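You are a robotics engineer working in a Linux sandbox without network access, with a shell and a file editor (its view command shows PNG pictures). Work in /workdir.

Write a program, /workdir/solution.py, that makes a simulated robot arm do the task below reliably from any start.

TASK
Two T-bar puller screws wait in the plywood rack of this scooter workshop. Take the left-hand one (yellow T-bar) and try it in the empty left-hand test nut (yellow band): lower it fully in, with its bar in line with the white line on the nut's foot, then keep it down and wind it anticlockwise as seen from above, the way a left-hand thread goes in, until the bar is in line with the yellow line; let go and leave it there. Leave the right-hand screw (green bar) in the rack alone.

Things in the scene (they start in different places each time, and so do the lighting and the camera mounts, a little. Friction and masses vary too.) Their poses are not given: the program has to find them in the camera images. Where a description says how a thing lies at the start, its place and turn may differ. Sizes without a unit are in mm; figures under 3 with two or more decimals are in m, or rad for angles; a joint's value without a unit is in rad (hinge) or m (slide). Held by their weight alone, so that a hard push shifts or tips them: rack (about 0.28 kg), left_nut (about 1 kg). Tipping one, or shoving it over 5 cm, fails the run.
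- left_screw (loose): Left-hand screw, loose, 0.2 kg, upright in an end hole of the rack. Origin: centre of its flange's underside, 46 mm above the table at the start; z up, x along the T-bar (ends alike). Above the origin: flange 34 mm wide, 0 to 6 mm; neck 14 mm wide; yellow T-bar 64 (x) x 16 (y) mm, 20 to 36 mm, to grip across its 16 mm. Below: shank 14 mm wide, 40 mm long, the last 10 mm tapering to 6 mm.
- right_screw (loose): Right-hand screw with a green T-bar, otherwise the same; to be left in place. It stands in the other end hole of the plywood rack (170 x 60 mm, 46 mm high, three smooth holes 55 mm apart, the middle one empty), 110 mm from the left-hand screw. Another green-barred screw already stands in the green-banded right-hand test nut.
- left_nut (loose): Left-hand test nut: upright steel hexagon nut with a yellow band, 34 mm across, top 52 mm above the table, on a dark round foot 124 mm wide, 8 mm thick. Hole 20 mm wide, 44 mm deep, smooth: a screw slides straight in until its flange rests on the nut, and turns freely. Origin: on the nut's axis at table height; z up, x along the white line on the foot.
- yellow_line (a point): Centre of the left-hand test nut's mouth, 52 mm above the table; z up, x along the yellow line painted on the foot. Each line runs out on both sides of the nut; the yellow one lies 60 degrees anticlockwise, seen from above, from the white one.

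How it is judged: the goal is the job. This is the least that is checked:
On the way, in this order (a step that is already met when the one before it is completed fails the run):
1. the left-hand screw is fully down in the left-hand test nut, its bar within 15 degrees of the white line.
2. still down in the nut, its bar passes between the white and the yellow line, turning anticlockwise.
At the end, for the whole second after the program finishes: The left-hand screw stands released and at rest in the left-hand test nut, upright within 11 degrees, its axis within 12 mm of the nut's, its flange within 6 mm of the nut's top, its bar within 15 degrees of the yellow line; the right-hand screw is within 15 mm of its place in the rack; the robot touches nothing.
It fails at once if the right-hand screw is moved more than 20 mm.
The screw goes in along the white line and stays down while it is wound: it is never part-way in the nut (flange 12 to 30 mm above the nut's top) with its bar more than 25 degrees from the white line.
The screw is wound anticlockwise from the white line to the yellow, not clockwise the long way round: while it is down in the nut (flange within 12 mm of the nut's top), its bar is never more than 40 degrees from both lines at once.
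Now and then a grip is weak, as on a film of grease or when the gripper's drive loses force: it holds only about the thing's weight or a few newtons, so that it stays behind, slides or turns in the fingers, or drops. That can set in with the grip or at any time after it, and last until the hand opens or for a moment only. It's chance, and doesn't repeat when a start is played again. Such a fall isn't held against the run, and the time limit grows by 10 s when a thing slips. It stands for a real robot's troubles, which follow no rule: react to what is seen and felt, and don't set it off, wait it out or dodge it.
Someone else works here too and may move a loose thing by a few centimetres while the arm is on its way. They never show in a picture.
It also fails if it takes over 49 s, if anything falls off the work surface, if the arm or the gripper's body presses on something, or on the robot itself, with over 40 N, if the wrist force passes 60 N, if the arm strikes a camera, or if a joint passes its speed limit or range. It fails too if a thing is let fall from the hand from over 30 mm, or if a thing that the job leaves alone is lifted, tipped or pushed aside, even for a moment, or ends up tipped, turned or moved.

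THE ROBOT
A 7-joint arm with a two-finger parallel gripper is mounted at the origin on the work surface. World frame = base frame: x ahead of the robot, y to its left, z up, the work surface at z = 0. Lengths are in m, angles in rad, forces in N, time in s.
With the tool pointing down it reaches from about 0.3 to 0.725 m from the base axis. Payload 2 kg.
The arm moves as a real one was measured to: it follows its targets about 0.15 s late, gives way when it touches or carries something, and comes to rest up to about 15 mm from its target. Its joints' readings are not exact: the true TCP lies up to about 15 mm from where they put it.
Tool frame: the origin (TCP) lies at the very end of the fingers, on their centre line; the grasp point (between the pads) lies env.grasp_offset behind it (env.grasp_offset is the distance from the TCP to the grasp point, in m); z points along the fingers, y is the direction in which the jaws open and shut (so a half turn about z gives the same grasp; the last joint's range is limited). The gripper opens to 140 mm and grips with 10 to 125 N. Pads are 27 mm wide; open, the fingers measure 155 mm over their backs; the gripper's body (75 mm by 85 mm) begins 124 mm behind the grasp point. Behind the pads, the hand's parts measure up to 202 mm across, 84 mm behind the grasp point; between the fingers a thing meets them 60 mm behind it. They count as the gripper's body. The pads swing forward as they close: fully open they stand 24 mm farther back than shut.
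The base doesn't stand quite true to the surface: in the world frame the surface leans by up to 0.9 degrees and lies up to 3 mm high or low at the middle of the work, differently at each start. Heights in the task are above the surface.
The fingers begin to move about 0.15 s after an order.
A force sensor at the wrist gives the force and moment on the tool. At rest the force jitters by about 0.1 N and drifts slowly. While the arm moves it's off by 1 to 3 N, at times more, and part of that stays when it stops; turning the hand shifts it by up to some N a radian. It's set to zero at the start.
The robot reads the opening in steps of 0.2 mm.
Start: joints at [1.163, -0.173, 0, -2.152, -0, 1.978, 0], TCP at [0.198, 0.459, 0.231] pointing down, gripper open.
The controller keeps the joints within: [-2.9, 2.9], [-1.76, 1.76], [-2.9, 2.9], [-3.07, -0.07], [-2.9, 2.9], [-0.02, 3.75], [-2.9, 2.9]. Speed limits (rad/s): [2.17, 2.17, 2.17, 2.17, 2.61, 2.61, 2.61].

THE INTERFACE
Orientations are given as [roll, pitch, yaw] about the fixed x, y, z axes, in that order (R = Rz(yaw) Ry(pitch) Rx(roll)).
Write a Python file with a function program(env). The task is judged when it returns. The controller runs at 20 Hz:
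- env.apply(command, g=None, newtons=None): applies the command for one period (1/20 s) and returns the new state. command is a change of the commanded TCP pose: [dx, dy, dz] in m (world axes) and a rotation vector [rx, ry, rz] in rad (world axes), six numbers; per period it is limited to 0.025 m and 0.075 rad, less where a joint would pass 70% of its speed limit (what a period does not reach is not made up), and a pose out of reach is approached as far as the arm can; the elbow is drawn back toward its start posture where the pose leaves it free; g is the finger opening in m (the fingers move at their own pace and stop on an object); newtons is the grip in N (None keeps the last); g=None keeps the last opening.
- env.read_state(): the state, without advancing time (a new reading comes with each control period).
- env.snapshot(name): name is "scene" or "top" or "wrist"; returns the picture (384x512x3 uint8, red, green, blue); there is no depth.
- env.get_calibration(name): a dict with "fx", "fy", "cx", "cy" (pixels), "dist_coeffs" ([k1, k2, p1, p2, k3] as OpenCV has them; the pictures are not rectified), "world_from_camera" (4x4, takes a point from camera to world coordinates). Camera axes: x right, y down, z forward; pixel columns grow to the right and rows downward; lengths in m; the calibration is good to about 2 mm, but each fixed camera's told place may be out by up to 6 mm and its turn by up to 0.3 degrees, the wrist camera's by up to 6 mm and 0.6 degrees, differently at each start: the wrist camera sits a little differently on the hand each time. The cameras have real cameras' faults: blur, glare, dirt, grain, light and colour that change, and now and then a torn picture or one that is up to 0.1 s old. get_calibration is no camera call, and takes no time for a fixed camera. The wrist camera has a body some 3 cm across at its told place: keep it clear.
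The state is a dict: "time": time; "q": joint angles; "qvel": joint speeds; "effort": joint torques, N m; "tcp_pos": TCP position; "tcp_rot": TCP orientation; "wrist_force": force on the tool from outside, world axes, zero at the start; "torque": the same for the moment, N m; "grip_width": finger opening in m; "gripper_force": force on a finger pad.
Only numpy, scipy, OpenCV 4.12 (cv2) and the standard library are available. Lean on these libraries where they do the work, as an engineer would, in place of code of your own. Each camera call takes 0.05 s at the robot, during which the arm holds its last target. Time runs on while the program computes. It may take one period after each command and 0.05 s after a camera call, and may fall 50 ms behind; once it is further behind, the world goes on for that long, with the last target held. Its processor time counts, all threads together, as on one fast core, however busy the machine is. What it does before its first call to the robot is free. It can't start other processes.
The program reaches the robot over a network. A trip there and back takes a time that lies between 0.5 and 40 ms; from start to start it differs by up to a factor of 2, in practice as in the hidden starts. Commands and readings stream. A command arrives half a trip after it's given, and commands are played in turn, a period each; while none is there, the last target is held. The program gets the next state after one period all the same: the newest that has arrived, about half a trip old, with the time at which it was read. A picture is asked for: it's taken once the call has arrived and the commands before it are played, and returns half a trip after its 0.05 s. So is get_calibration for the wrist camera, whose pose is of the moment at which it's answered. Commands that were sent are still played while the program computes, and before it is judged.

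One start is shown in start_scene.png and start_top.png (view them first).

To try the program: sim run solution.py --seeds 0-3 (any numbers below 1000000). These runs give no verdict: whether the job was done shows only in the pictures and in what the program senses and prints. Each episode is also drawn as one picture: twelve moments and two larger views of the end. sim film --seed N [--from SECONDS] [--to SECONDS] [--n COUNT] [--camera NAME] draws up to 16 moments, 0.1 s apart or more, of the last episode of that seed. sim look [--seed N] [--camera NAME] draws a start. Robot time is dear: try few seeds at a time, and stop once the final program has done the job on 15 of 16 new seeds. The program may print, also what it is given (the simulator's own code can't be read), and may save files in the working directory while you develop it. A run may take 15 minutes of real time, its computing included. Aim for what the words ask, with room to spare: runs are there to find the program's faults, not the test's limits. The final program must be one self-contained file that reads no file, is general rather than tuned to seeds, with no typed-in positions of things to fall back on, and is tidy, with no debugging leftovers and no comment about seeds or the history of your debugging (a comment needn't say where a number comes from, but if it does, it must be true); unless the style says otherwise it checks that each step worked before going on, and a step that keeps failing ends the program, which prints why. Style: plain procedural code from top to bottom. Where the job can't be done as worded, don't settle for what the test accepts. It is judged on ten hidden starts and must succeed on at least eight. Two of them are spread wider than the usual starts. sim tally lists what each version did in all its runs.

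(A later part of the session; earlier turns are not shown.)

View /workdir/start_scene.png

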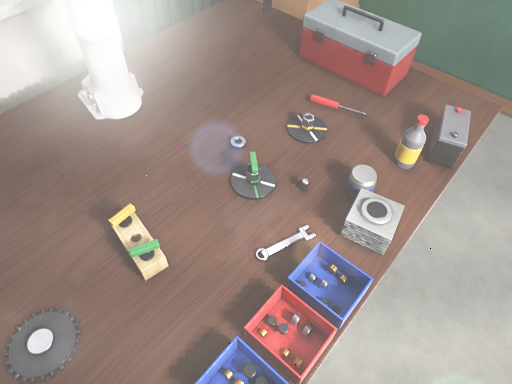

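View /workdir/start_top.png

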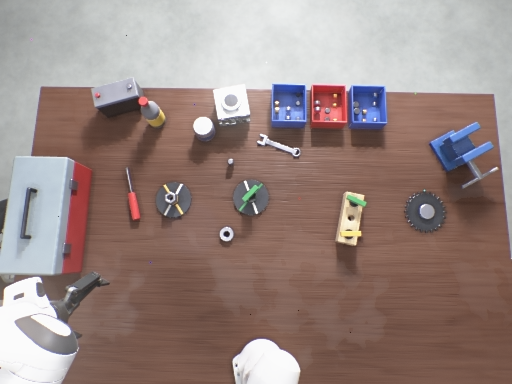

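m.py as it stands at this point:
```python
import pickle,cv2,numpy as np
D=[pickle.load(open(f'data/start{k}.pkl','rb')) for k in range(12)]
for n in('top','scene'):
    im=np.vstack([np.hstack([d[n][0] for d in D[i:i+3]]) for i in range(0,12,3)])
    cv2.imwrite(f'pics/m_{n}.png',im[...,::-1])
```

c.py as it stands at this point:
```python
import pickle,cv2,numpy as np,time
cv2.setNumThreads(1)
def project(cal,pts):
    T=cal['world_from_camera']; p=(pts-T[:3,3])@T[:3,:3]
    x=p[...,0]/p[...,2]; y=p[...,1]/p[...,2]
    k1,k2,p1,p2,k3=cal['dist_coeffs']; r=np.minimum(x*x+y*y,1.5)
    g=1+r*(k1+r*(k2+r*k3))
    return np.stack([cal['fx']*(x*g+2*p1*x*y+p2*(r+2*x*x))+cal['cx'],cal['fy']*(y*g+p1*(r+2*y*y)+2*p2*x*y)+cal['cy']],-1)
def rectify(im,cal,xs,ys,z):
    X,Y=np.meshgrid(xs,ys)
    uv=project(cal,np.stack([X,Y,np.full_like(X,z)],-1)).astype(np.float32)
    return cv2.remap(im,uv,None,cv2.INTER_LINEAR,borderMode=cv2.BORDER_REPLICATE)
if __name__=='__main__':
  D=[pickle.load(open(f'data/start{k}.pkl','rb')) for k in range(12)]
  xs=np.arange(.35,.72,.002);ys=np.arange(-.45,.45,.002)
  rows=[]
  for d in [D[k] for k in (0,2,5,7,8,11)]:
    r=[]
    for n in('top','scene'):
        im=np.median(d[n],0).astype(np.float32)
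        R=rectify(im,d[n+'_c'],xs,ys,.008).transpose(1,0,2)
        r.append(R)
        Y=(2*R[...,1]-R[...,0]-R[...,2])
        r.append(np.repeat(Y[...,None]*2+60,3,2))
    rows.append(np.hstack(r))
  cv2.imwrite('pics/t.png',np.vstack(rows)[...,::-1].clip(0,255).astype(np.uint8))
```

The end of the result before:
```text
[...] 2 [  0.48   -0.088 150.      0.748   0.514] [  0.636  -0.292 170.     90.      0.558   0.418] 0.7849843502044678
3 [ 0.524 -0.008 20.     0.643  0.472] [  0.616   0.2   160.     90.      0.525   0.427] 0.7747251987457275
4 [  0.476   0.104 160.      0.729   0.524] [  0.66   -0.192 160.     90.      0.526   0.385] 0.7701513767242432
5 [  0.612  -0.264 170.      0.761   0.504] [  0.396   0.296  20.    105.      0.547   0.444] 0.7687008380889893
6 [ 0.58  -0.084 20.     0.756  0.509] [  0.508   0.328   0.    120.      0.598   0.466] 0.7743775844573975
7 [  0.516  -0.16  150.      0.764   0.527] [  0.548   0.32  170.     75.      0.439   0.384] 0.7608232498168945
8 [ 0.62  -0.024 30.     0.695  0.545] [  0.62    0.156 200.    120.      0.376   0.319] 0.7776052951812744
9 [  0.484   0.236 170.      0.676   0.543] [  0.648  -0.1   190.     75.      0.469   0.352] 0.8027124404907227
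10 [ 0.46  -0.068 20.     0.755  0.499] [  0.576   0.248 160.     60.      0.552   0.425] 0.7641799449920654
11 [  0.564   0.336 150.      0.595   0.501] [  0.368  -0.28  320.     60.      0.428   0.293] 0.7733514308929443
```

```bash
cd /workdir; (sed '/^if __name__/,$d' c.py; sed '1d;/^if __name__/,$d' c2.py; cat <<'E'
from scipy.spatial.transform import Rotation as Rot
np.set_printoptions(precision=4,suppress=True,linewidth=200)
LOG=[];PICS=[];C={}
def down(y): return Rot.from_euler('xyz',[np.pi,0,y])
def step(env,p,yaw,g=None,n=None):
    s=env.apply(np.r_[p-C['p'],0,0,yaw-C['y']],g,n);C['p']=p.copy();C['y']=yaw;LOG.append((p.copy(),yaw,s));return s
def move(env,p,yaw,g=None,v=.35,hold=14):
    p=np.array(p);p0,y0=C['p'],C['y'];n=int(max(np.linalg.norm(p-p0)/v,abs(yaw-y0)/1.2,.25)*1.57*20)+1
    for i in range(1,n+1):
        f=.5-.5*np.cos(np.pi*i/n);step(env,p0+f*(p-p0),y0+f*(yaw-y0),g)
    for i in range(hold): s=step(env,p,yaw)
    print(round(s['time'],2),'err',(s['tcp_pos']-p)*1e3,np.degrees((Rot.from_euler('xyz',s['tcp_rot'])*down(yaw).inv()).as_rotvec()),s['wrist_force'])
def pic(env,tag):
    PICS.append((tag,[env.snapshot('wrist') for _ in range(2)],env.get_calibration('wrist'),env.read_state()))
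def program(env):
    s=env.read_state();C['p']=s['tcp_pos'].copy();C['y']=s['tcp_rot'][2]
    V=[(env.snapshot(n).astype(np.float32),env.get_calibration(n)) for n in('top','scene')]
    N=find_nut(V);R=find_rack(V)
    wy=np.radians((N[2]+90)%180-90);by=np.radians(R[3])
    move(env,[.35,.3,.25],.5,.06,hold=0)
    move(env,[N[0],N[1],.17],wy,.06);pic(env,'nut')
    move(env,[N[0],N[1],.12],wy,.016);pic(env,'nut2')
    move(env,[N[0],N[1],.17],wy,.06,hold=0)
    move(env,[R[0],R[1],.17],by);pic(env,'bar')
    move(env,[R[0],R[1],.115],by);pic(env,'bar2')
    for d in ([.003,0,0],[.003,.003,0],[.003,.003,.003],[0,0,0]):
        move(env,np.array([R[0],R[1],.115])+d,by,hold=10)
    k=0
    while True:
        try:
            f=open(f'data/e{k}.pkl','xb'); break
        except FileExistsError: k+=1
    pickle.dump((LOG,PICS,N,R),f);f.close();print(k)
E
) > e1.py; sim run e1.py --seeds 0-3
cat > m.py <<'E'
import pickle,cv2,numpy as np
D=[pickle.load(open(f'data/e{k}.pkl','rb')) for k in range(4)]
im=np.vstack([np.hstack([p[1][0] for p in d[1]]) for d in D])
cv2.imwrite(f'pics/t.png',im[...,::-1])
E
python3 m.py
```

View /workdir/pics/t.png

```text
seed 0: stopped at 2.02 s: the program stopped with an error, or used up its computing time (2.02 s, 0.87 s of it while the program computed)
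  peaks (forces smoothed over 0.04 s; joint_speed as a share of its limit): {'wrist_N': 2.47, 'joint_speed': 0.2}
  printed:
    Traceback (most recent call last):
      File "/workdir/e1.py", line 73, in program
        move(env,[.35,.3,.25],.5,.06,hold=0)
        ~~~~^^^^^^^^^^^^^^^^^^^^^^^^^^^^^^^^
      File "/workdir/e1.py", line 65, in move
        print(round(s['time'],2),'err',(s['tcp_pos']-p)*1e3,np.degrees((Rot.from_euler('xyz',s['tcp_rot'])*down(yaw).inv()).as_rotvec()),s['wrist_force'])
                    ^
    UnboundLocalError: cannot access local variable 's' where it is not associated with a value
seed 1: stopped at 2.07 s: the program stopped with an error, or used up its computing time (2.07 s, 0.89 s of it while the program computed)
  peaks (forces smoothed over 0.04 s; joint_speed as a share of its limit): {'wrist_N': 2.49, 'joint_speed': 0.2}
  printed:
    Traceback (most recent call last):
      File "/workdir/e1.py", line 73, in program
        move(env,[.35,.3,.25],.5,.06,hold=0)
        ~~~~^^^^^^^^^^^^^^^^^^^^^^^^^^^^^^^^
      File "/workdir/e1.py", line 65, in move
        print(round(s['time'],2),'err',(s['tcp_pos']-p)*1e3,np.degrees((Rot.from_euler('xyz',s['tcp_rot'])*down(yaw).inv()).as_rotvec()),s['wrist_force'])
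                    ^
    UnboundLocalError: cannot access local variable 's' where it is not associated with a value
seed 2: stopped at 2.08 s: the program stopped with an error, or used up its computing time (2.08 s, 0.92 s of it while the program computed)
  peaks (forces smoothed over 0.04 s; joint_speed as a share of its limit): {'wrist_N': 2.48, 'joint_speed': 0.2}
  printed:
    Traceback (most recent call last):
      File "/workdir/e1.py", line 73, in program
        move(env,[.35,.3,.25],.5,.06,hold=0)
        ~~~~^^^^^^^^^^^^^^^^^^^^^^^^^^^^^^^^
      File "/workdir/e1.py", line 65, in move
        print(round(s['time'],2),'err',(s['tcp_pos']-p)*1e3,np.degrees((Rot.from_euler('xyz',s['tcp_rot'])*down(yaw).inv()).as_rotvec()),s['wrist_force'])
                    ^
    UnboundLocalError: cannot access local variable 's' where it is not associated with a value
seed 3: stopped at 2.04 s: the program stopped with an error, or used up its computing time (2.04 s, 0.89 s of it while the program computed)
  peaks (forces smoothed over 0.04 s; joint_speed as a share of its limit): {'wrist_N': 2.46, 'joint_speed': 0.2}
  printed:
    Traceback (most recent call last):
      File "/workdir/e1.py", line 73, in program
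        move(env,[.35,.3,.25],.5,.06,hold=0)
        ~~~~^^^^^^^^^^^^^^^^^^^^^^^^^^^^^^^^
      File "/workdir/e1.py", line 65, in move
        print(round(s['time'],2),'err',(s['tcp_pos']-p)*1e3,np.degrees((Rot.from_euler('xyz',s['tcp_rot'])*down(yaw).inv()).as_rotvec()),s['wrist_force'])
                    ^
    UnboundLocalError: cannot access local variable 's' where it is not associated with a value
seed 0 drawn, picture: /workdir/pics/film_16_0.png
seed 1 drawn, picture: /workdir/pics/film_16_1.png
seed 2 drawn, picture: /workdir/pics/film_16_2.png
seed 3 drawn, picture: /workdir/pics/film_16_3.png
4 run
Traceback (most recent call last):
  File "/workdir/m.py", line 2, in <module>
    D=[pickle.load(open(f'data/e{k}.pkl','rb')) for k in range(4)]
                   ~~~~^^^^^^^^^^^^^^^^^^^^^^^
FileNotFoundError: [Errno 2] No such file or directory: 'data/e0.pkl'
```

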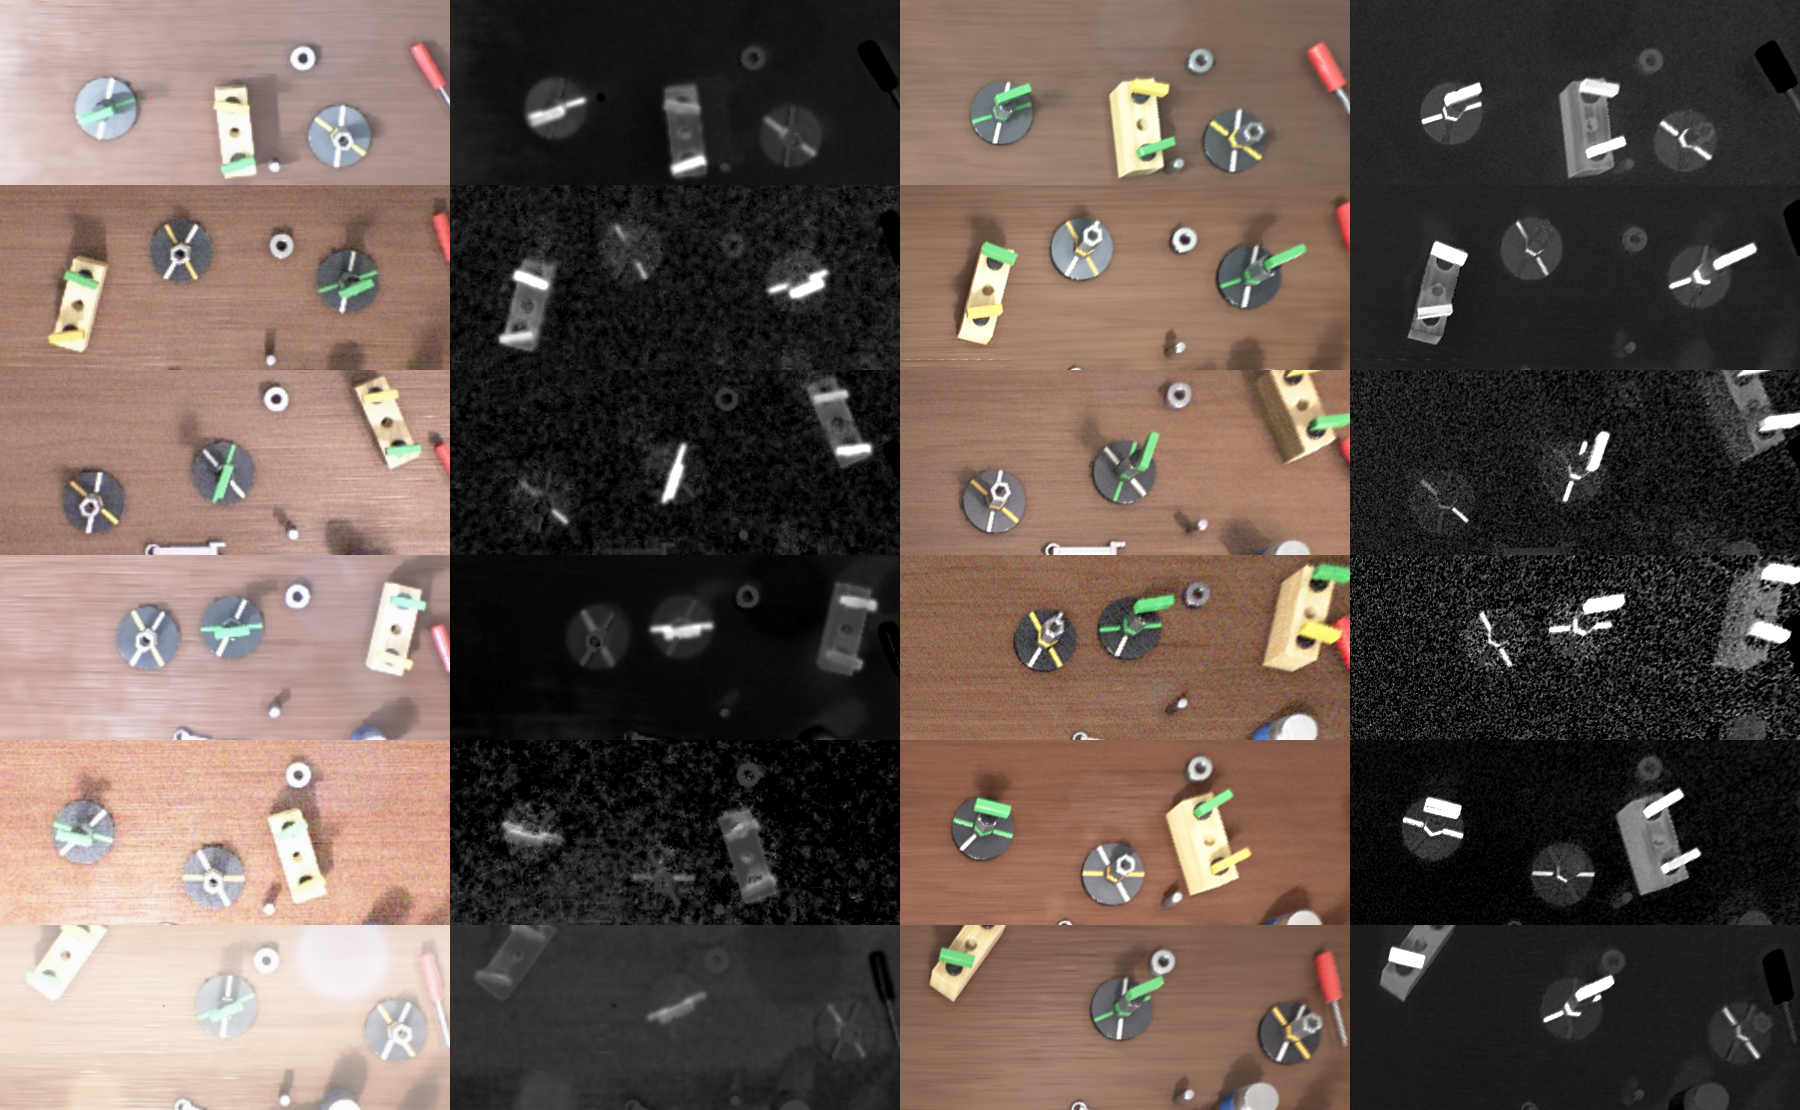

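```bash
cd /workdir; sed -i 's/n);step(env,p0/n);s=step(env,p0/' e1.py; sim run e1.py --seeds 0-3; python3 m.py
```

View /workdir/pics/t.png

```text
seed 0: ran (14.87 s, 0.86 s of it while the program computed)
  peaks (forces smoothed over 0.04 s; joint_speed as a share of its limit): {'wrist_N': 2.47, 'joint_speed': 0.33}
  printed:
    2.0 err [-4.8322 15.8721 -1.646 ] [1.0549 0.1157 5.3822] [ 1.4286 -1.5759  0.7381]
    4.35 err [-5.7476 -2.2265 -0.7059] [-0.7339  0.4505 -0.6664] [ 0.6041 -0.5495  0.1183]
    5.62 err [-4.3109 -2.9988 -2.9393] [-0.9685  1.0019 -0.6531] [ 0.4787 -0.1091  0.0631]
    6.2 err [  7.2209  -1.33   -29.0124] [-0.6231 -0.7505 -0.6198] [ 0.885  -0.2981 -0.5794]
    8.5 err [ 0.5246  3.0182 -2.1231] [ 0.7498 -0.8254 -1.0482] [-0.2521  0.2491  0.0919]
    9.78 err [-4.2837  1.7859 -2.8163] [ 0.1943  1.1269 -1.003 ] [-0.5311 -0.1141  0.3599]
    10.85 err [-6.7779  0.2556 -2.8578] [ 0.0474  1.0798 -0.9629] [-0.4755  0.1903 -0.0091]
    11.75 err [-6.8967 -0.4472 -2.3206] [-0.0076  0.9885 -0.73  ] [-0.2897 -0.1672  0.1322]
    12.65 err [-4.5719  0.1099 -3.0946] [ 0.0142  0.6978 -0.7244] [-0.376   0.1725  0.2271]
    13.55 err [-1.6691  0.8033 -0.8696] [-0.0931  0.7652 -0.8874] [-0.4617  0.0215  0.0988]
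    0
seed 1: ran (15.49 s, 0.92 s of it while the program computed)
  peaks (forces smoothed over 0.04 s; joint_speed as a share of its limit): {'wrist_N': 2.49, 'joint_speed': 0.54}
  printed:
    2.08 err [-5.8025 16.8867 -1.7489] [1.0409 0.1195 5.6693] [ 1.3112 -0.5963  0.4065]
    4.13 err [ 3.7253  0.9039 -3.4622] [ 0.2303 -1.0656  1.1951] [-0.6507 -0.0933 -0.2593]
    5.44 err [-3.5999  1.2469 -3.3049] [0.1619 1.0172 0.9909] [-0.6302  0.0326  0.0782]
    6.04 err [  6.0629   4.6574 -29.8289] [ 0.6539 -0.6718  1.0435] [-0.2154 -0.2161 -0.8204]
    9.04 err [-3.2472  4.3797 -2.0399] [ 0.6887  1.7299 -1.1826] [ 0.1273  0.3553 -0.0803]
    10.35 err [-5.1908  3.5485 -3.2914] [ 0.508   1.2225 -1.1601] [0.0179 0.0573 0.1596]
    11.46 err [-7.1668  3.7619 -2.458 ] [ 0.569   1.1144 -1.163 ] [0.1443 0.2898 0.0002]
    12.36 err [-7.2307  3.7282 -2.4654] [ 0.6179  1.1172 -0.8744] [0.3139 0.3707 0.0084]
    13.26 err [-4.8213  3.9597 -3.4636] [ 0.6516  0.8549 -0.8643] [ 0.0948  0.2991 -0.1225]
    14.16 err [-2.0952  4.0444 -0.7531] [ 0.6238  0.8897 -1.1214] [0.2262 0.4536 0.061 ]
    1
seed 2: ran (16.35 s, 0.88 s of it while the program computed)
  peaks (forces smoothed over 0.04 s; joint_speed as a share of its limit): {'wrist_N': 2.57, 'joint_speed': 0.53}; upsets: ['left_nut was moved 19 mm at 3.6 s']
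  printed:
    2.03 err [-4.8417 15.8514 -1.6453] [1.0539 0.1175 5.3795] [ 0.791  -1.0946  0.3202]
    4.63 err [-6.1045 -1.2671  0.1337] [-0.3618  0.5029  1.1766] [-0.3022 -0.1497 -0.0828]
    5.92 err [-4.7374 -2.3823 -2.8014] [-0.7253  1.1151 -0.1319] [-0.8061 -0.3291  0.4089]
    6.51 err [  6.8933  -3.3884 -29.1529] [-0.8427 -0.6048 -0.1717] [ 0.1927 -0.2443 -0.7244]
    9.96 err [ 0.7183  1.8505 -2.1219] [-0.1569 -0.7895 -1.0941] [-0.0639 -0.0651 -0.1545]
    11.24 err [-2.7054  3.9099 -2.9605] [ 0.7726  0.8659 -1.1274] [ 0.018  -0.1104  0.3189]
    12.32 err [-5.0734  5.412  -3.0425] [ 0.8707  0.8333 -0.966 ] [-0.0022 -0.0981 -0.0535]
    13.22 err [-3.924   5.0329 -3.0755] [ 0.9236  0.8161 -0.6805] [-0.0802 -0.0181  0.0969]
    14.12 err [-2.7768  4.3842 -4.5943] [ 0.8357  0.6621 -0.6468] [ 0.0212 -0.3059 -0.3889]
    15.03 err [-1.38    3.8486 -1.6087] [ 0.8274  0.6668 -0.9203] [-0.0697  0.1615 -0.1688]
    2
seed 3: ran (15.73 s, 0.92 s of it while the program computed)
  peaks (forces smoothed over 0.04 s; joint_speed as a share of its limit): {'wrist_N': 2.47, 'joint_speed': 0.54}; upsets: ['left_nut was moved 25 mm at 2.5 s']
  printed:
    2.07 err [-4.8401 15.8511 -1.6598] [1.0509 0.1162 5.3847] [ 0.0624 -1.4867  0.7035]
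    3.92 err [ 0.6529 -2.6571 -3.1152] [-0.4999 -0.4218  1.3632] [-0.1392 -0.2872 -0.1591]
    5.19 err [-2.3455 -2.8313 -3.1027] [-0.7946  0.688   1.2822] [ 0.1145 -0.2966 -0.1015]
    5.77 err [  6.4729   3.7781 -28.5614] [ 0.3473 -0.7533  1.1861] [ 0.076   0.0593 -0.7011]
    9.37 err [-4.2276  3.2512 -1.8   ] [ 0.4097  1.8627 -1.1071] [-0.4209  0.1724 -0.1546]
    10.63 err [-5.9421  0.3646 -3.5211] [-0.2168  1.2935 -0.8755] [-0.5742  0.3193 -0.146 ]
    11.71 err [-7.4504 -0.0538 -2.3052] [-0.2952  1.1296 -0.8266] [-0.4073  0.4311 -0.1514]
    12.61 err [-7.4812 -0.7047 -2.2404] [-0.367   1.1186 -0.5196] [-0.2336  0.1699 -0.28  ]
    13.51 err [-5.1271 -0.7437 -3.3679] [-0.4005  0.866  -0.5139] [-0.2242 -0.0548 -0.1408]
    14.41 err [-2.4855 -0.4969 -0.7082] [-0.4228  0.9119 -0.7383] [-0.0145  0.0526 -0.3371]
    3
seed 0 drawn, picture: /workdir/pics/film_20_0.png
seed 1 drawn, picture: /workdir/pics/film_20_1.png
seed 2 drawn, picture: /workdir/pics/film_20_2.png
seed 3 drawn, picture: /workdir/pics/film_20_3.png
4 run
```

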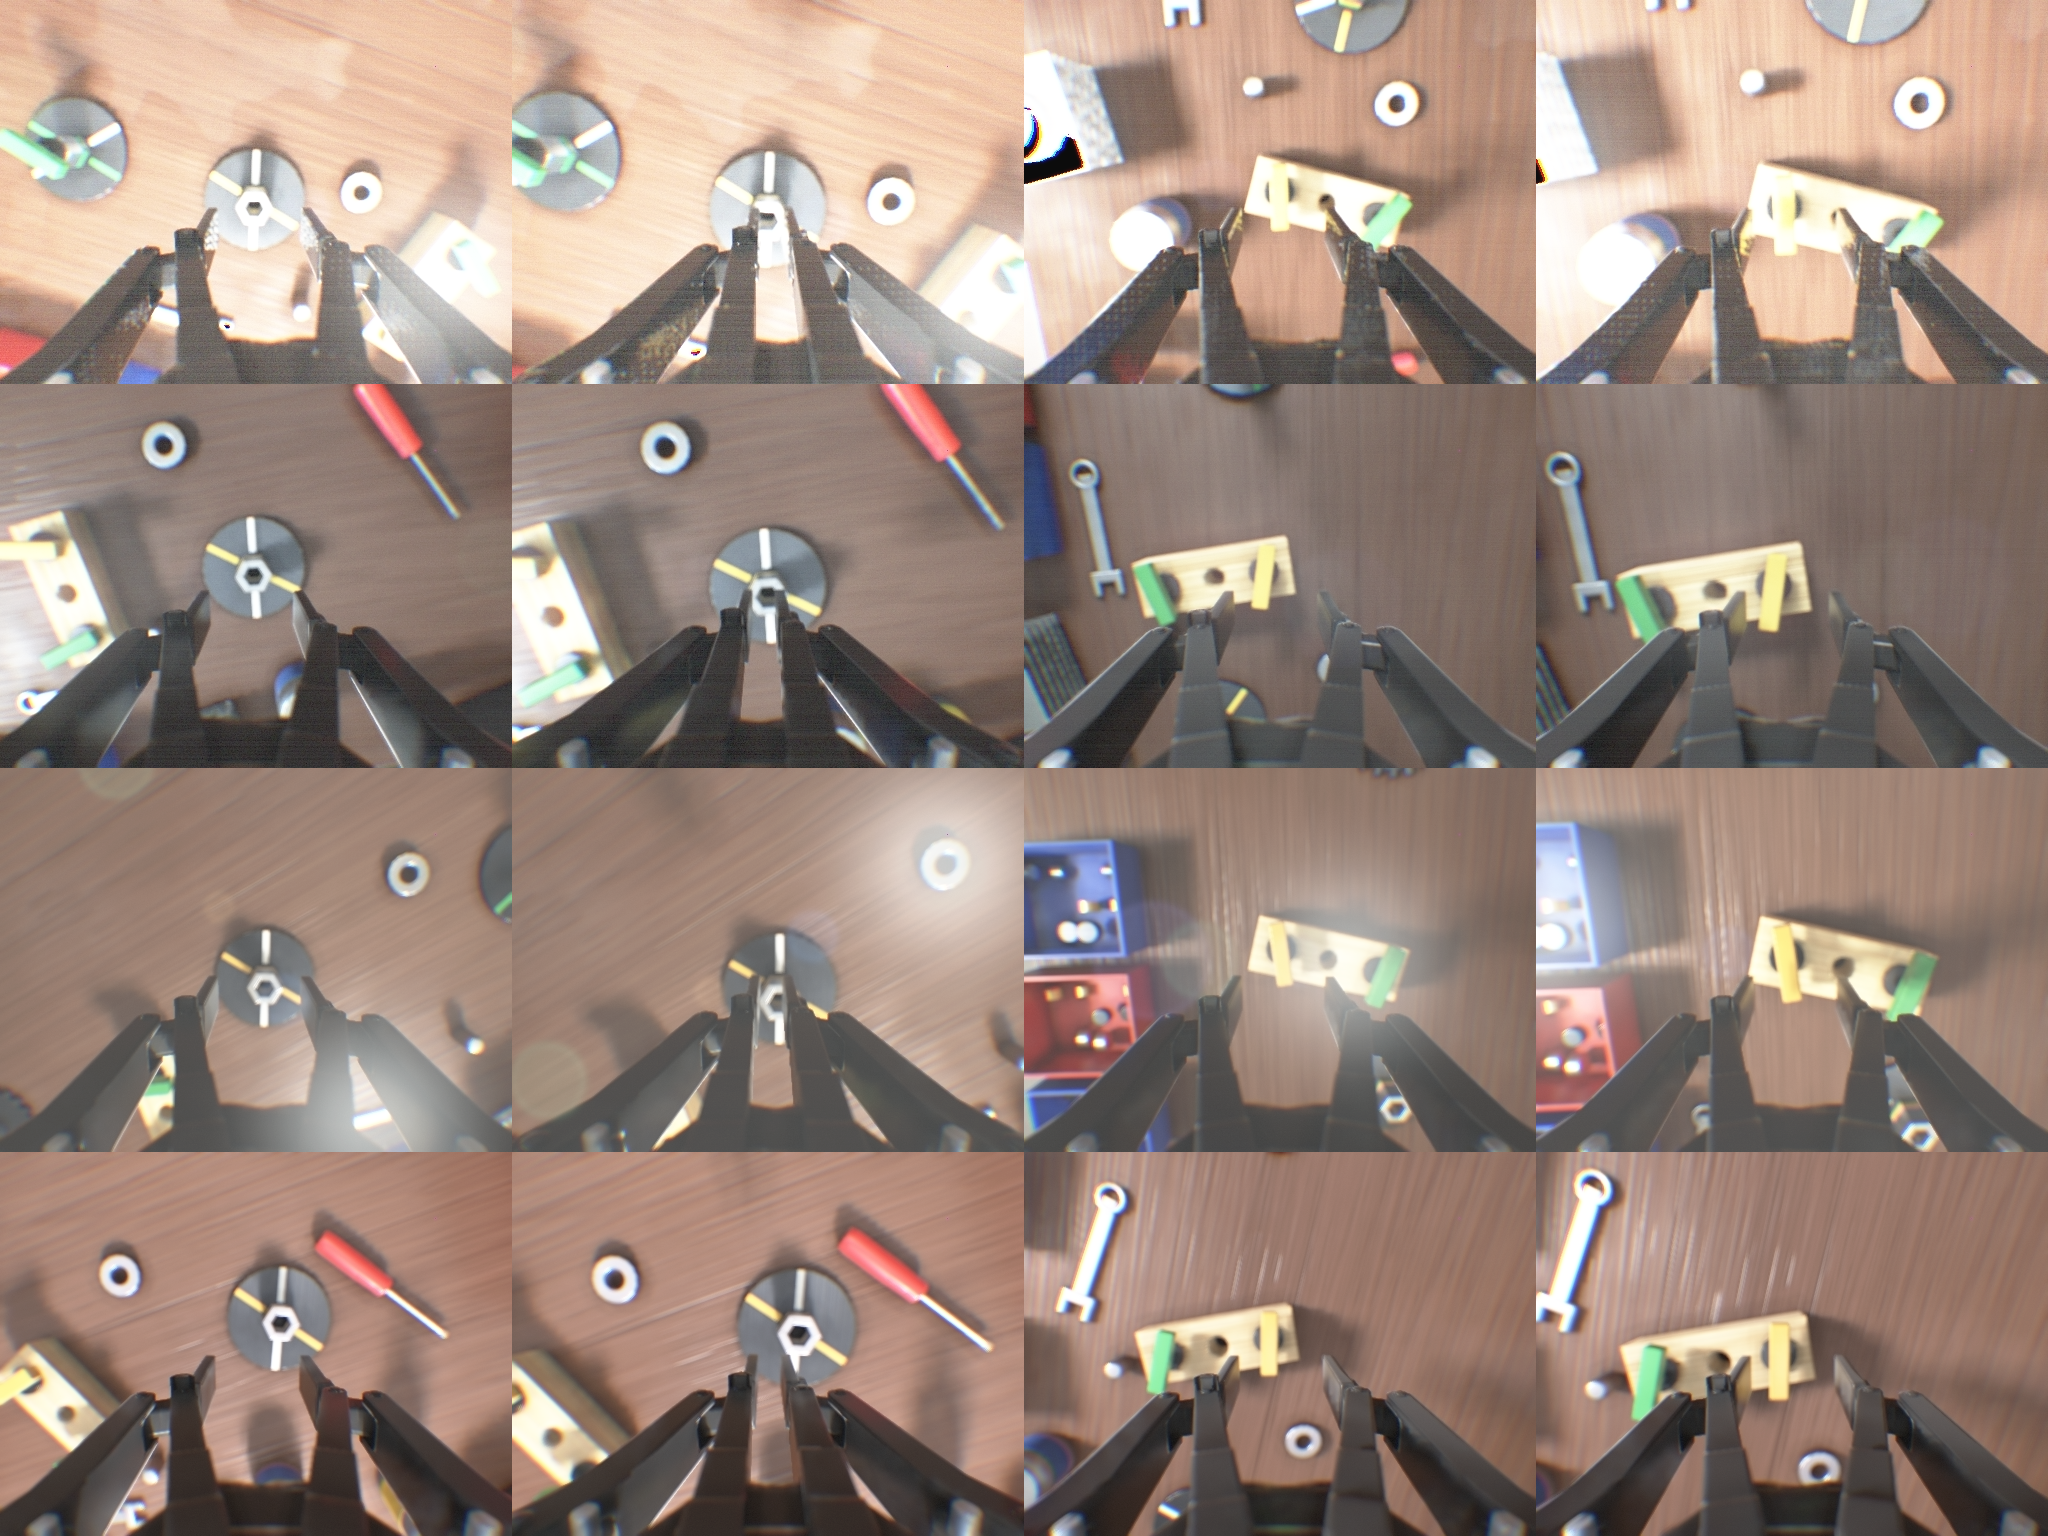

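```bash
cd /workdir; cat > m.py <<'E'
from c import *
from scipy.spatial.transform import Rotation as Rot
np.set_printoptions(precision=4,suppress=True,linewidth=200)
def tile(im,c,s,back):
    R=Rot.from_euler('xyz',s['tcp_rot']).as_matrix();w=s['grip_width']/2;out=[]
    for sg in(-1,1):
        P=np.array([[-.0135,sg*w,-back],[.0135,sg*w,-back],[-.0135,sg*w,-back-.03]])@R.T+s['tcp_pos']
        uv=project(c,P);o=np.round(uv[0]-[25,12]).astype(int)
        t=cv2.resize(im[o[1]:o[1]+60,o[0]:o[0]+50],None,fx=5,fy=5,interpolation=cv2.INTER_CUBIC)
        for p in uv: cv2.circle(t,tuple(((p-o+.5)*5).astype(int)),2,(255,0,0),-1)
        out.append(t)
    return np.hstack(out[::-1])
T=[]
for k in range(12):
    d=pickle.load(open(f'data/start{k}.pkl','rb'));T.append(tile(d['wrist'][0],d['wrist_c'],d['s'],.024))
for k in range(4):
    L,P,_,_=pickle.load(open(f'data/e{k}.pkl','rb'));p=P[2];T.append(tile(p[1][0],p[2],p[3],.003))
    for p in P[:2]:
        H=np.eye(4);H[:3,:3]=Rot.from_euler('xyz',p[3]['tcp_rot']).as_matrix();H[:3,3]=p[3]['tcp_pos'];print((np.linalg.inv(H)@p[2]['world_from_camera'])[:3].ravel(),p[3]['grip_width'])
cv2.imwrite('pics/t.png',np.vstack([np.hstack(T[i:i+4]) for i in range(0,16,4)])[...,::-1])
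def fk(q):
    a=[0,0,0,.0825,-.0825,0,.088];d=[.333,0,.316,0,.384,0,0];al=np.array([0,-1,1,1,-1,1,1])*np.pi/2;T=np.eye(4);Z=[];O=[]
    for i in range(7):
        ca,sa,c,s=np.cos(al[i]),np.sin(al[i]),np.cos(q[i]),np.sin(q[i])
        T=T@np.array([[c,-s,0,a[i]],[s*ca,c*ca,-sa,-d[i]*sa],[s*sa,c*sa,ca,d[i]*ca],[0,0,0,1]]);Z.append(T[:3,2]);O.append(T[:3,3])
    return T,np.array(Z),np.array(O)
for p,y,s in L[::40]:
    T,_,_=fk(s['q']);print(T[:3,:3].T@(s['tcp_pos']-T[:3,3]))
for p,y,s in L[20:100]:
    print(round(s['time'],2),p*1e3,(s['tcp_pos']-p)*1e3,s['qvel'].round(2),s['wrist_force'].round(1),round(s['grip_width'],4))
E
python3 m.py
```

View /workdir/pics/t.png

```text
[ 0.      0.9803  0.1975 -0.0662 -1.      0.0001 -0.0003  0.0006 -0.0003 -0.1975  0.9803 -0.2233] 0.059976
[ 0.0001  0.9803  0.1975 -0.0662 -1.      0.0001 -0.0003  0.0006 -0.0003 -0.1975  0.9803 -0.2233] 0.016065
[-0.0001  0.9803  0.1975 -0.0663 -1.     -0.     -0.0002  0.0005 -0.0002 -0.1975  0.9803 -0.2233] 0.059976
[-0.      0.9803  0.1975 -0.0662 -1.      0.     -0.0003  0.0005 -0.0003 -0.1975  0.9803 -0.2233] 0.016065
[-0.      0.9803  0.1975 -0.0663 -1.      0.     -0.0003  0.0006 -0.0003 -0.1975  0.9803 -0.2233] 0.059976
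[ 0.      0.9803  0.1975 -0.0662 -1.      0.0001 -0.0003  0.0006 -0.0003 -0.1975  0.9803 -0.2232] 0.016065
[-0.      0.9803  0.1975 -0.0662 -1.      0.     -0.0002  0.0006 -0.0002 -0.1975  0.9803 -0.2233] 0.059976
[-0.      0.9803  0.1975 -0.0663 -1.      0.     -0.0003  0.0006 -0.0003 -0.1975  0.9803 -0.2233] 0.016065
[-0.     -0.      0.3509]
[-0.     -0.      0.3509]
[-0.     -0.      0.3509]
[ 0.     -0.      0.3509]
[0.     0.     0.3509]
[0.     0.     0.3509]
[0.     0.     0.3509]
2.12 [350.9035 299.9255 249.6274] [-1.0002 10.7524 -0.9159] [-0.22 -0.01 -0.03  0.   -0.   -0.    0.21] [ 0.6 -1.7  0.5] 0.06
2.17 [353.597  299.7033 248.5167] [-0.7304  7.5786  0.19  ] [-0.14  0.    0.   -0.    0.   -0.    0.17] [ 0.8 -1.1 -0.4] 0.06
2.22 [358.0305 299.3377 246.6885] [-3.785   6.3406  2.0143] [-0.05  0.    0.    0.   -0.   -0.    0.16] [ 0.7 -1.1  0. ] 0.06
2.27 [364.1213 298.8354 244.1768] [-9.5198  6.4688  4.5601] [-0.   -0.    0.    0.    0.    0.    0.19] [ 0.3 -0.4 -0. ] 0.06
2.32 [371.756  298.2057 241.0285] [-17.1088   7.0149   7.6099] [-0.02  0.01  0.    0.    0.    0.    0.23] [-0.4  0.3  0.2] 0.06
2.37 [380.7923 297.4604 237.3021] [-25.5951   6.9205  10.6736] [-0.07  0.05  0.   -0.    0.    0.    0.27] [-0.5  0.8  0.7] 0.06
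2.42 [391.062  296.6134 233.0672] [-34.3576   5.5762  13.2577] [-0.15  0.1  -0.    0.01  0.    0.    0.3 ] [-1.5  0.1  1.4] 0.06
2.47 [402.3737 295.6805 228.4026] [-42.2948   3.3359  15.3434] [-0.23  0.19 -0.    0.05  0.    0.09  0.35] [-2.1  0.   0.5] 0.06
2.52 [414.5167 294.679  223.3952] [-48.0572   1.3942  17.2378] [-0.29  0.29 -0.    0.11  0.    0.2   0.4 ] [-2.3 -0.4  0.5] 0.06
2.57 [427.2648 293.6276 218.1382] [-51.7053  -0.1885  18.859 ] [-0.3   0.4  -0.03  0.19  0.    0.25  0.46] [-2.  -0.2  0.1] 0.06
2.62 [440.3805 292.5459 212.7297] [-53.7311  -1.545   20.1135] [-0.3   0.5  -0.06  0.27  0.    0.27  0.53] [-1.1 -0.1 -0.4] 0.06
2.67 [453.6195 291.4541 207.2703] [-54.4869  -2.8187  20.8695] [-0.29  0.59 -0.08  0.35  0.    0.28  0.6 ] [-0.2  0.3 -1.3] 0.06
2.72 [466.7352 290.3724 201.8618] [-54.2403  -4.0892  21.0419] [-0.27  0.66 -0.09  0.41 -0.    0.26  0.66] [-0.2  0.  -0.1] 0.06
2.77 [479.4833 289.321  196.6048] [-53.187   -5.1953  20.6804] [-0.26  0.72 -0.09  0.47  0.04  0.24  0.7 ] [-0.2 -0.8 -0.3] 0.06
2.82 [491.6263 288.3195 191.5974] [-51.7041  -5.8035  19.8091] [-0.25  0.74 -0.09  0.52  0.09  0.2   0.72] [-0.2 -0.   0.1] 0.06
2.87 [502.938  287.3866 186.9328] [-49.6074  -6.1229  18.5096] [-0.24  0.76 -0.08  0.55  0.12  0.17  0.73] [ 0.4 -0.5 -0.6] 0.06
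2.92 [513.2077 286.5396 182.6979] [-46.7964  -6.3492  16.8546] [-0.23  0.75 -0.08  0.58  0.14  0.14  0.72] [-0.1  0.  -0.9] 0.06
2.97 [522.244  285.7943 178.9715] [-43.2732  -6.5588  14.8868] [-0.22  0.73 -0.07  0.59  0.15  0.1   0.71] [ 0.7 -0.6 -1. ] 0.06
3.02 [529.8787 285.1646 175.8232] [-39.0552  -6.7865  12.635 ] [-0.21  0.7  -0.05  0.59  0.15  0.06  0.67] [ 0.1 -0.7 -0.6] 0.06
3.07 [535.9695 284.6623 173.3115] [-34.1935  -7.0738  10.185 ] [-0.19  0.65 -0.04  0.57  0.14  0.03  0.63] [-0.  -1.1  0.2] 0.06
3.12 [540.403  284.2967 171.4833] [-28.788   -7.3027   7.5397] [-0.18  0.59 -0.03  0.53  0.13 -0.    0.58] [-0.2  0.1 -0.6] 0.06
3.17 [543.0965 284.0745 170.3726] [-22.7613  -7.4145   4.7501] [-0.16  0.51 -0.01  0.48  0.12  0.    0.51] [ 0.7 -0.1 -0.8] 0.06
3.22 [544. 284. 170.] [-16.1361  -7.3729   1.8282] [-0.13  0.43  0.    0.41  0.09 -0.    0.44] [ 0.8 -1.2 -0.2] 0.06
3.27 [544. 284. 170.] [-9.9467 -7.1739 -0.7906] [-0.1   0.34  0.    0.34  0.07  0.    0.36] [ 1.2 -0.3 -0.6] 0.06
3.32 [544. 284. 170.] [-5.2363 -6.8011 -2.7021] [-0.06  0.25  0.    0.25  0.05  0.    0.25] [ 1.4 -0.7 -0.4] 0.06
3.37 [544. 284. 170.] [-2.0767 -6.32   -3.8666] [-0.03  0.15 -0.    0.16  0.02 -0.    0.17] [ 0.7 -0.6 -0.9] 0.06
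3.42 [544. 284. 170.] [-0.2851 -5.7232 -4.2309] [-0.    0.06 -0.    0.08  0.01 -0.    0.12] [ 0.6 -0.1 -0.5] 0.06
3.47 [544. 284. 170.] [ 0.4728 -5.0926 -3.9432] [-0.    0.    0.02  0.03  0.   -0.    0.09] [ 0.2 -0.2 -0.6] 0.06
3.52 [544. 284. 170.] [ 0.7238 -4.3477 -3.4055] [-0.02  0.    0.04  0.03  0.    0.    0.06] [ 0.1 -0.2 -0. ] 0.06
3.57 [544. 284. 170.] [ 0.885  -3.5732 -2.9591] [-0.04  0.    0.05  0.02  0.   -0.    0.04] [-0.1 -0.2  0.2] 0.06
3.62 [544. 284. 170.] [ 0.9216 -3.0435 -2.717 ] [-0.05 -0.    0.06  0.01  0.    0.    0.03] [ 0.  -0.1 -0.3] 0.06
3.67 [544. 284. 170.] [ 0.8483 -2.784  -2.7156] [-0.06  0.    0.06  0.   -0.    0.    0.02] [-0.3 -0.1 -0.1] 0.06
3.72 [544. 284. 170.] [ 0.7971 -2.703  -2.7786] [-0.07  0.    0.07  0.    0.   -0.    0.01] [-0.2 -0.3 -0.1] 0.06
3.77 [544. 284. 170.] [ 0.781  -2.7321 -2.8705] [-0.07  0.    0.06 -0.   -0.   -0.    0.  ] [ 0.1 -0.4 -0.3] 0.06
3.82 [544. 284. 170.] [ 0.7787 -2.7575 -2.936 ] [-0.07 -0.    0.06  0.   -0.    0.    0.  ] [ 0.1 -0.5 -0. ] 0.06
3.87 [544. 284. 170.] [ 0.7559 -2.7684 -3.0244] [-0.07 -0.    0.07  0.   -0.   -0.    0.  ] [-0.4 -0.2 -0. ] 0.06
3.92 [544. 284. 170.] [ 0.6529 -2.6571 -3.1152] [-0.06 -0.    0.06 -0.   -0.    0.    0.  ] [-0.1 -0.3 -0.2] 0.06
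4.14 [544.    284.    168.097] [ 0.4027 -1.994  -1.3092] [-0.02  0.    0.02  0.   -0.   -0.    0.  ] [-0.1 -0.3  0.1] 0.06
4.19 [544.     284.     162.6777] [ 0.4052 -1.9916  4.1065] [-0.01  0.    0.01  0.    0.   -0.   -0.  ] [-0.1 -0.1 -0.2] 0.06
4.24 [544.     284.     154.5671] [ 0.4089 -1.9568 12.2271] [-0.02  0.    0.02  0.   -0.    0.    0.  ] [ 0.1 -0.2 -0.2] 0.06
4.29 [544. 284. 145.] [ 0.2997 -1.8826 21.5702] [-0.04  0.01  0.04 -0.   -0.   -0.    0.  ] [ 0.3 -0.4  0.5] 0.056
4.34 [544.     284.     135.4329] [-0.342  -2.0486 29.7325] [-0.05  0.05  0.06 -0.03  0.    0.   -0.  ] [ 0.3 -0.4  1.7] 0.0439
4.39 [544.     284.     127.3223] [-2.0642 -2.8879 33.9495] [-0.06  0.11  0.06 -0.11  0.    0.07 -0.  ] [-0.1 -0.5  2.4] 0.0314
4.44 [544.    284.    121.903] [-3.7055 -3.8139 32.4618] [-0.06  0.17  0.07 -0.19  0.    0.25 -0.  ] [-0.4 -0.3  2.2] 0.019
4.49 [544. 284. 120.] [-4.6772 -4.5787 24.976 ] [-0.06  0.22  0.07 -0.22 -0.    0.37  0.  ] [-0.2  0.1  1.2] 0.0161
4.54 [544. 284. 120.] [-5.1393 -5.2037 14.4981] [-0.06  0.25  0.07 -0.2  -0.    0.38 -0.  ] [-0.6  0.3 -0.5] 0.0161
4.59 [544. 284. 120.] [-5.2055 -5.5937  4.8068] [-0.05  0.24  0.06 -0.12 -0.    0.31 -0.  ] [ 0.2 -0.4 -1.5] 0.0161
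4.64 [544. 284. 120.] [-4.8056 -5.641  -2.3265] [-0.05  0.18  0.05 -0.03  0.    0.19 -0.  ] [-0.8 -0.1 -2.5] 0.0161
4.69 [544. 284. 120.] [-4.0291 -5.3444 -6.1532] [-0.05  0.09  0.05 -0.    0.    0.11 -0.  ] [ 0.4 -0.  -1.9] 0.0161
4.74 [544. 284. 120.] [-3.4126 -4.9367 -7.1517] [-0.04 -0.01  0.04 -0.   -0.    0.03  0.  ] [ 0.3 -0.1 -1.5] 0.0161
4.79 [544. 284. 120.] [-2.9446 -4.5405 -6.5232] [-0.04 -0.03  0.04  0.01 -0.    0.01  0.  ] [ 0.1 -0.1 -0.3] 0.0161
4.84 [544. 284. 120.] [-2.5686 -4.2224 -5.4491] [-0.04 -0.04  0.04  0.   -0.   -0.    0.  ] [-0.1 -0.  -0.4] 0.0161
4.89 [544. 284. 120.] [-2.287  -3.9468 -4.3745] [-0.04 -0.04  0.04  0.    0.   -0.    0.  ] [ 0.2  0.  -0.2] 0.0161
4.94 [544. 284. 120.] [-2.1002 -3.6735 -3.5718] [-0.04 -0.02  0.05 -0.   -0.    0.    0.  ] [-0.1 -0.4 -0.2] 0.0161
4.99 [544. 284. 120.] [-2.013  -3.4556 -3.0915] [-0.04 -0.01  0.05 -0.   -0.    0.    0.  ] [-0.5 -0.3 -0.1] 0.0161
5.04 [544. 284. 120.] [-2.0593 -3.2929 -2.9688] [-0.04 -0.    0.04  0.   -0.    0.    0.  ] [-0.  -0.3 -0.1] 0.0161
5.09 [544. 284. 120.] [-2.1581 -3.1495 -3.0311] [-0.04  0.    0.04  0.    0.    0.    0.01] [ 0.  -0.5 -0.3] 0.0161
5.14 [544. 284. 120.] [-2.2462 -2.9904 -3.0587] [-0.04  0.    0.04 -0.    0.   -0.    0.01] [-0.  -0.4 -0. ] 0.0161
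5.19 [544. 284. 120.] [-2.3455 -2.8313 -3.1027] [-0.04  0.    0.04  0.    0.    0.    0.  ] [ 0.1 -0.3 -0.1] 0.0161
5.42 [544.    284.    121.903] [-2.5725 -2.5    -5.1376] [-0.01  0.    0.01  0.   -0.   -0.   -0.  ] [-0.1 -0.5 -0.5] 0.0161
5.47 [544.     284.     127.3223] [ -2.5638  -2.5198 -10.565 ] [-0.01  0.    0.    0.    0.    0.    0.  ] [-0.1 -0.2 -0.2] 0.0161
5.52 [544.     284.     135.4329] [ -2.5794  -2.5006 -18.6648] [-0.01 -0.    0.01  0.    0.    0.    0.  ] [-0.   0.1 -0.4] 0.0161
5.57 [544. 284. 145.] [ -2.324   -2.2545 -27.6462] [-0.01 -0.02  0.02  0.02  0.   -0.    0.  ] [-0.2 -0.4 -1.3] 0.02
5.62 [544.     284.     154.5671] [ -1.114   -1.4032 -34.9893] [-0.02 -0.06  0.02  0.06 -0.   -0.    0.01] [-0.4 -0.5 -2.3] 0.0321
5.67 [544.     284.     162.6777] [  1.5548   0.3123 -38.3265] [-0.02 -0.12  0.02  0.12 -0.   -0.01  0.01] [-0.5 -0.5 -1.7] 0.0447
5.72 [544.    284.    168.097] [  4.5893   2.3054 -36.2704] [-0.02 -0.17  0.03  0.18 -0.   -0.18  0.01] [-0.2  0.4 -1. ] 0.0571
5.77 [544. 284. 170.] [  6.4729   3.7781 -28.5614] [-0.03 -0.22  0.02  0.22 -0.   -0.33  0.01] [ 0.1  0.1 -0.7] 0.06
5.82 [543.9648 283.8005 170.    ] [  7.2405   4.8698 -18.0653] [-0.03 -0.24  0.03  0.21  0.   -0.37  0.01] [ 0.8 -0.2 -0. ] 0.06
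5.87 [543.8593 283.2028 170.    ] [ 7.2133  5.8655 -8.4059] [-0.03 -0.23  0.03  0.14 -0.   -0.31  0.01] [0.3 0.6 1.6] 0.06
5.92 [543.6838 282.2084 170.    ] [ 6.5746  6.7662 -1.3336] [-0.03 -0.18  0.03  0.04  0.   -0.19 -0.  ] [-0.6  0.1  2.2] 0.06
5.97 [543.4389 280.8204 170.    ] [5.6779 7.7199 2.4095] [-0.04 -0.09  0.04  0.    0.   -0.12 -0.  ] [-0.3  0.1  1.9] 0.06
6.02 [543.1252 279.0428 170.    ] [5.1251 8.959  3.3836] [-0.05 -0.    0.04 -0.    0.   -0.04 -0.  ] [-0.5 -0.2  1. ] 0.06
6.07 [542.7437 276.8808 170.    ] [ 4.9962 10.5065  2.6731] [-0.05  0.02  0.04 -0.03 -0.   -0.    0.  ] [-0.3 -0.2  0.2] 0.06
6.12 [542.2954 274.3408 170.    ] [ 4.8689 12.0022  1.3593] [-0.06  0.01  0.04 -0.04 -0.03  0.   -0.01] [ 0.  -0.3 -0. ] 0.06
6.17 [541.7818 271.4303 170.    ] [ 4.8835 13.3226  0.0802] [-0.07  0.    0.04 -0.05 -0.03  0.   -0.14] [-0.4 -0.1 -0.1] 0.06
6.22 [541.2043 268.1576 170.    ] [ 5.2978 14.7221 -0.98  ] [-0.08 -0.    0.03 -0.04 -0.02 -0.   -0.27] [-0.9 -0.1 -0. ] 0.06
6.27 [540.5646 264.5326 170.    ] [ 6.1227 16.1277 -1.8425] [-0.09  0.    0.02 -0.03 -0.01  0.   -0.37] [-0.4  0.5 -0.2] 0.06
6.32 [539.8645 260.5657 170.    ] [ 7.2876 17.4906 -2.6447] [-0.1   0.    0.02 -0.04 -0.01  0.   -0.47] [-0.4  0.4 -0.3] 0.06
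6.37 [539.1062 256.2687 170.    ] [ 8.5608 18.7262 -3.3759] [-0.12 -0.02  0.02 -0.06 -0.01 -0.   -0.55] [-0.1  0.5 -0.4] 0.06
6.42 [538.2919 251.654  170.    ] [ 9.6283 19.8249 -3.9919] [-0.12 -0.05  0.02 -0.09 -0.01  0.   -0.63] [ 0.5  0.4 -0.8] 0.06
```

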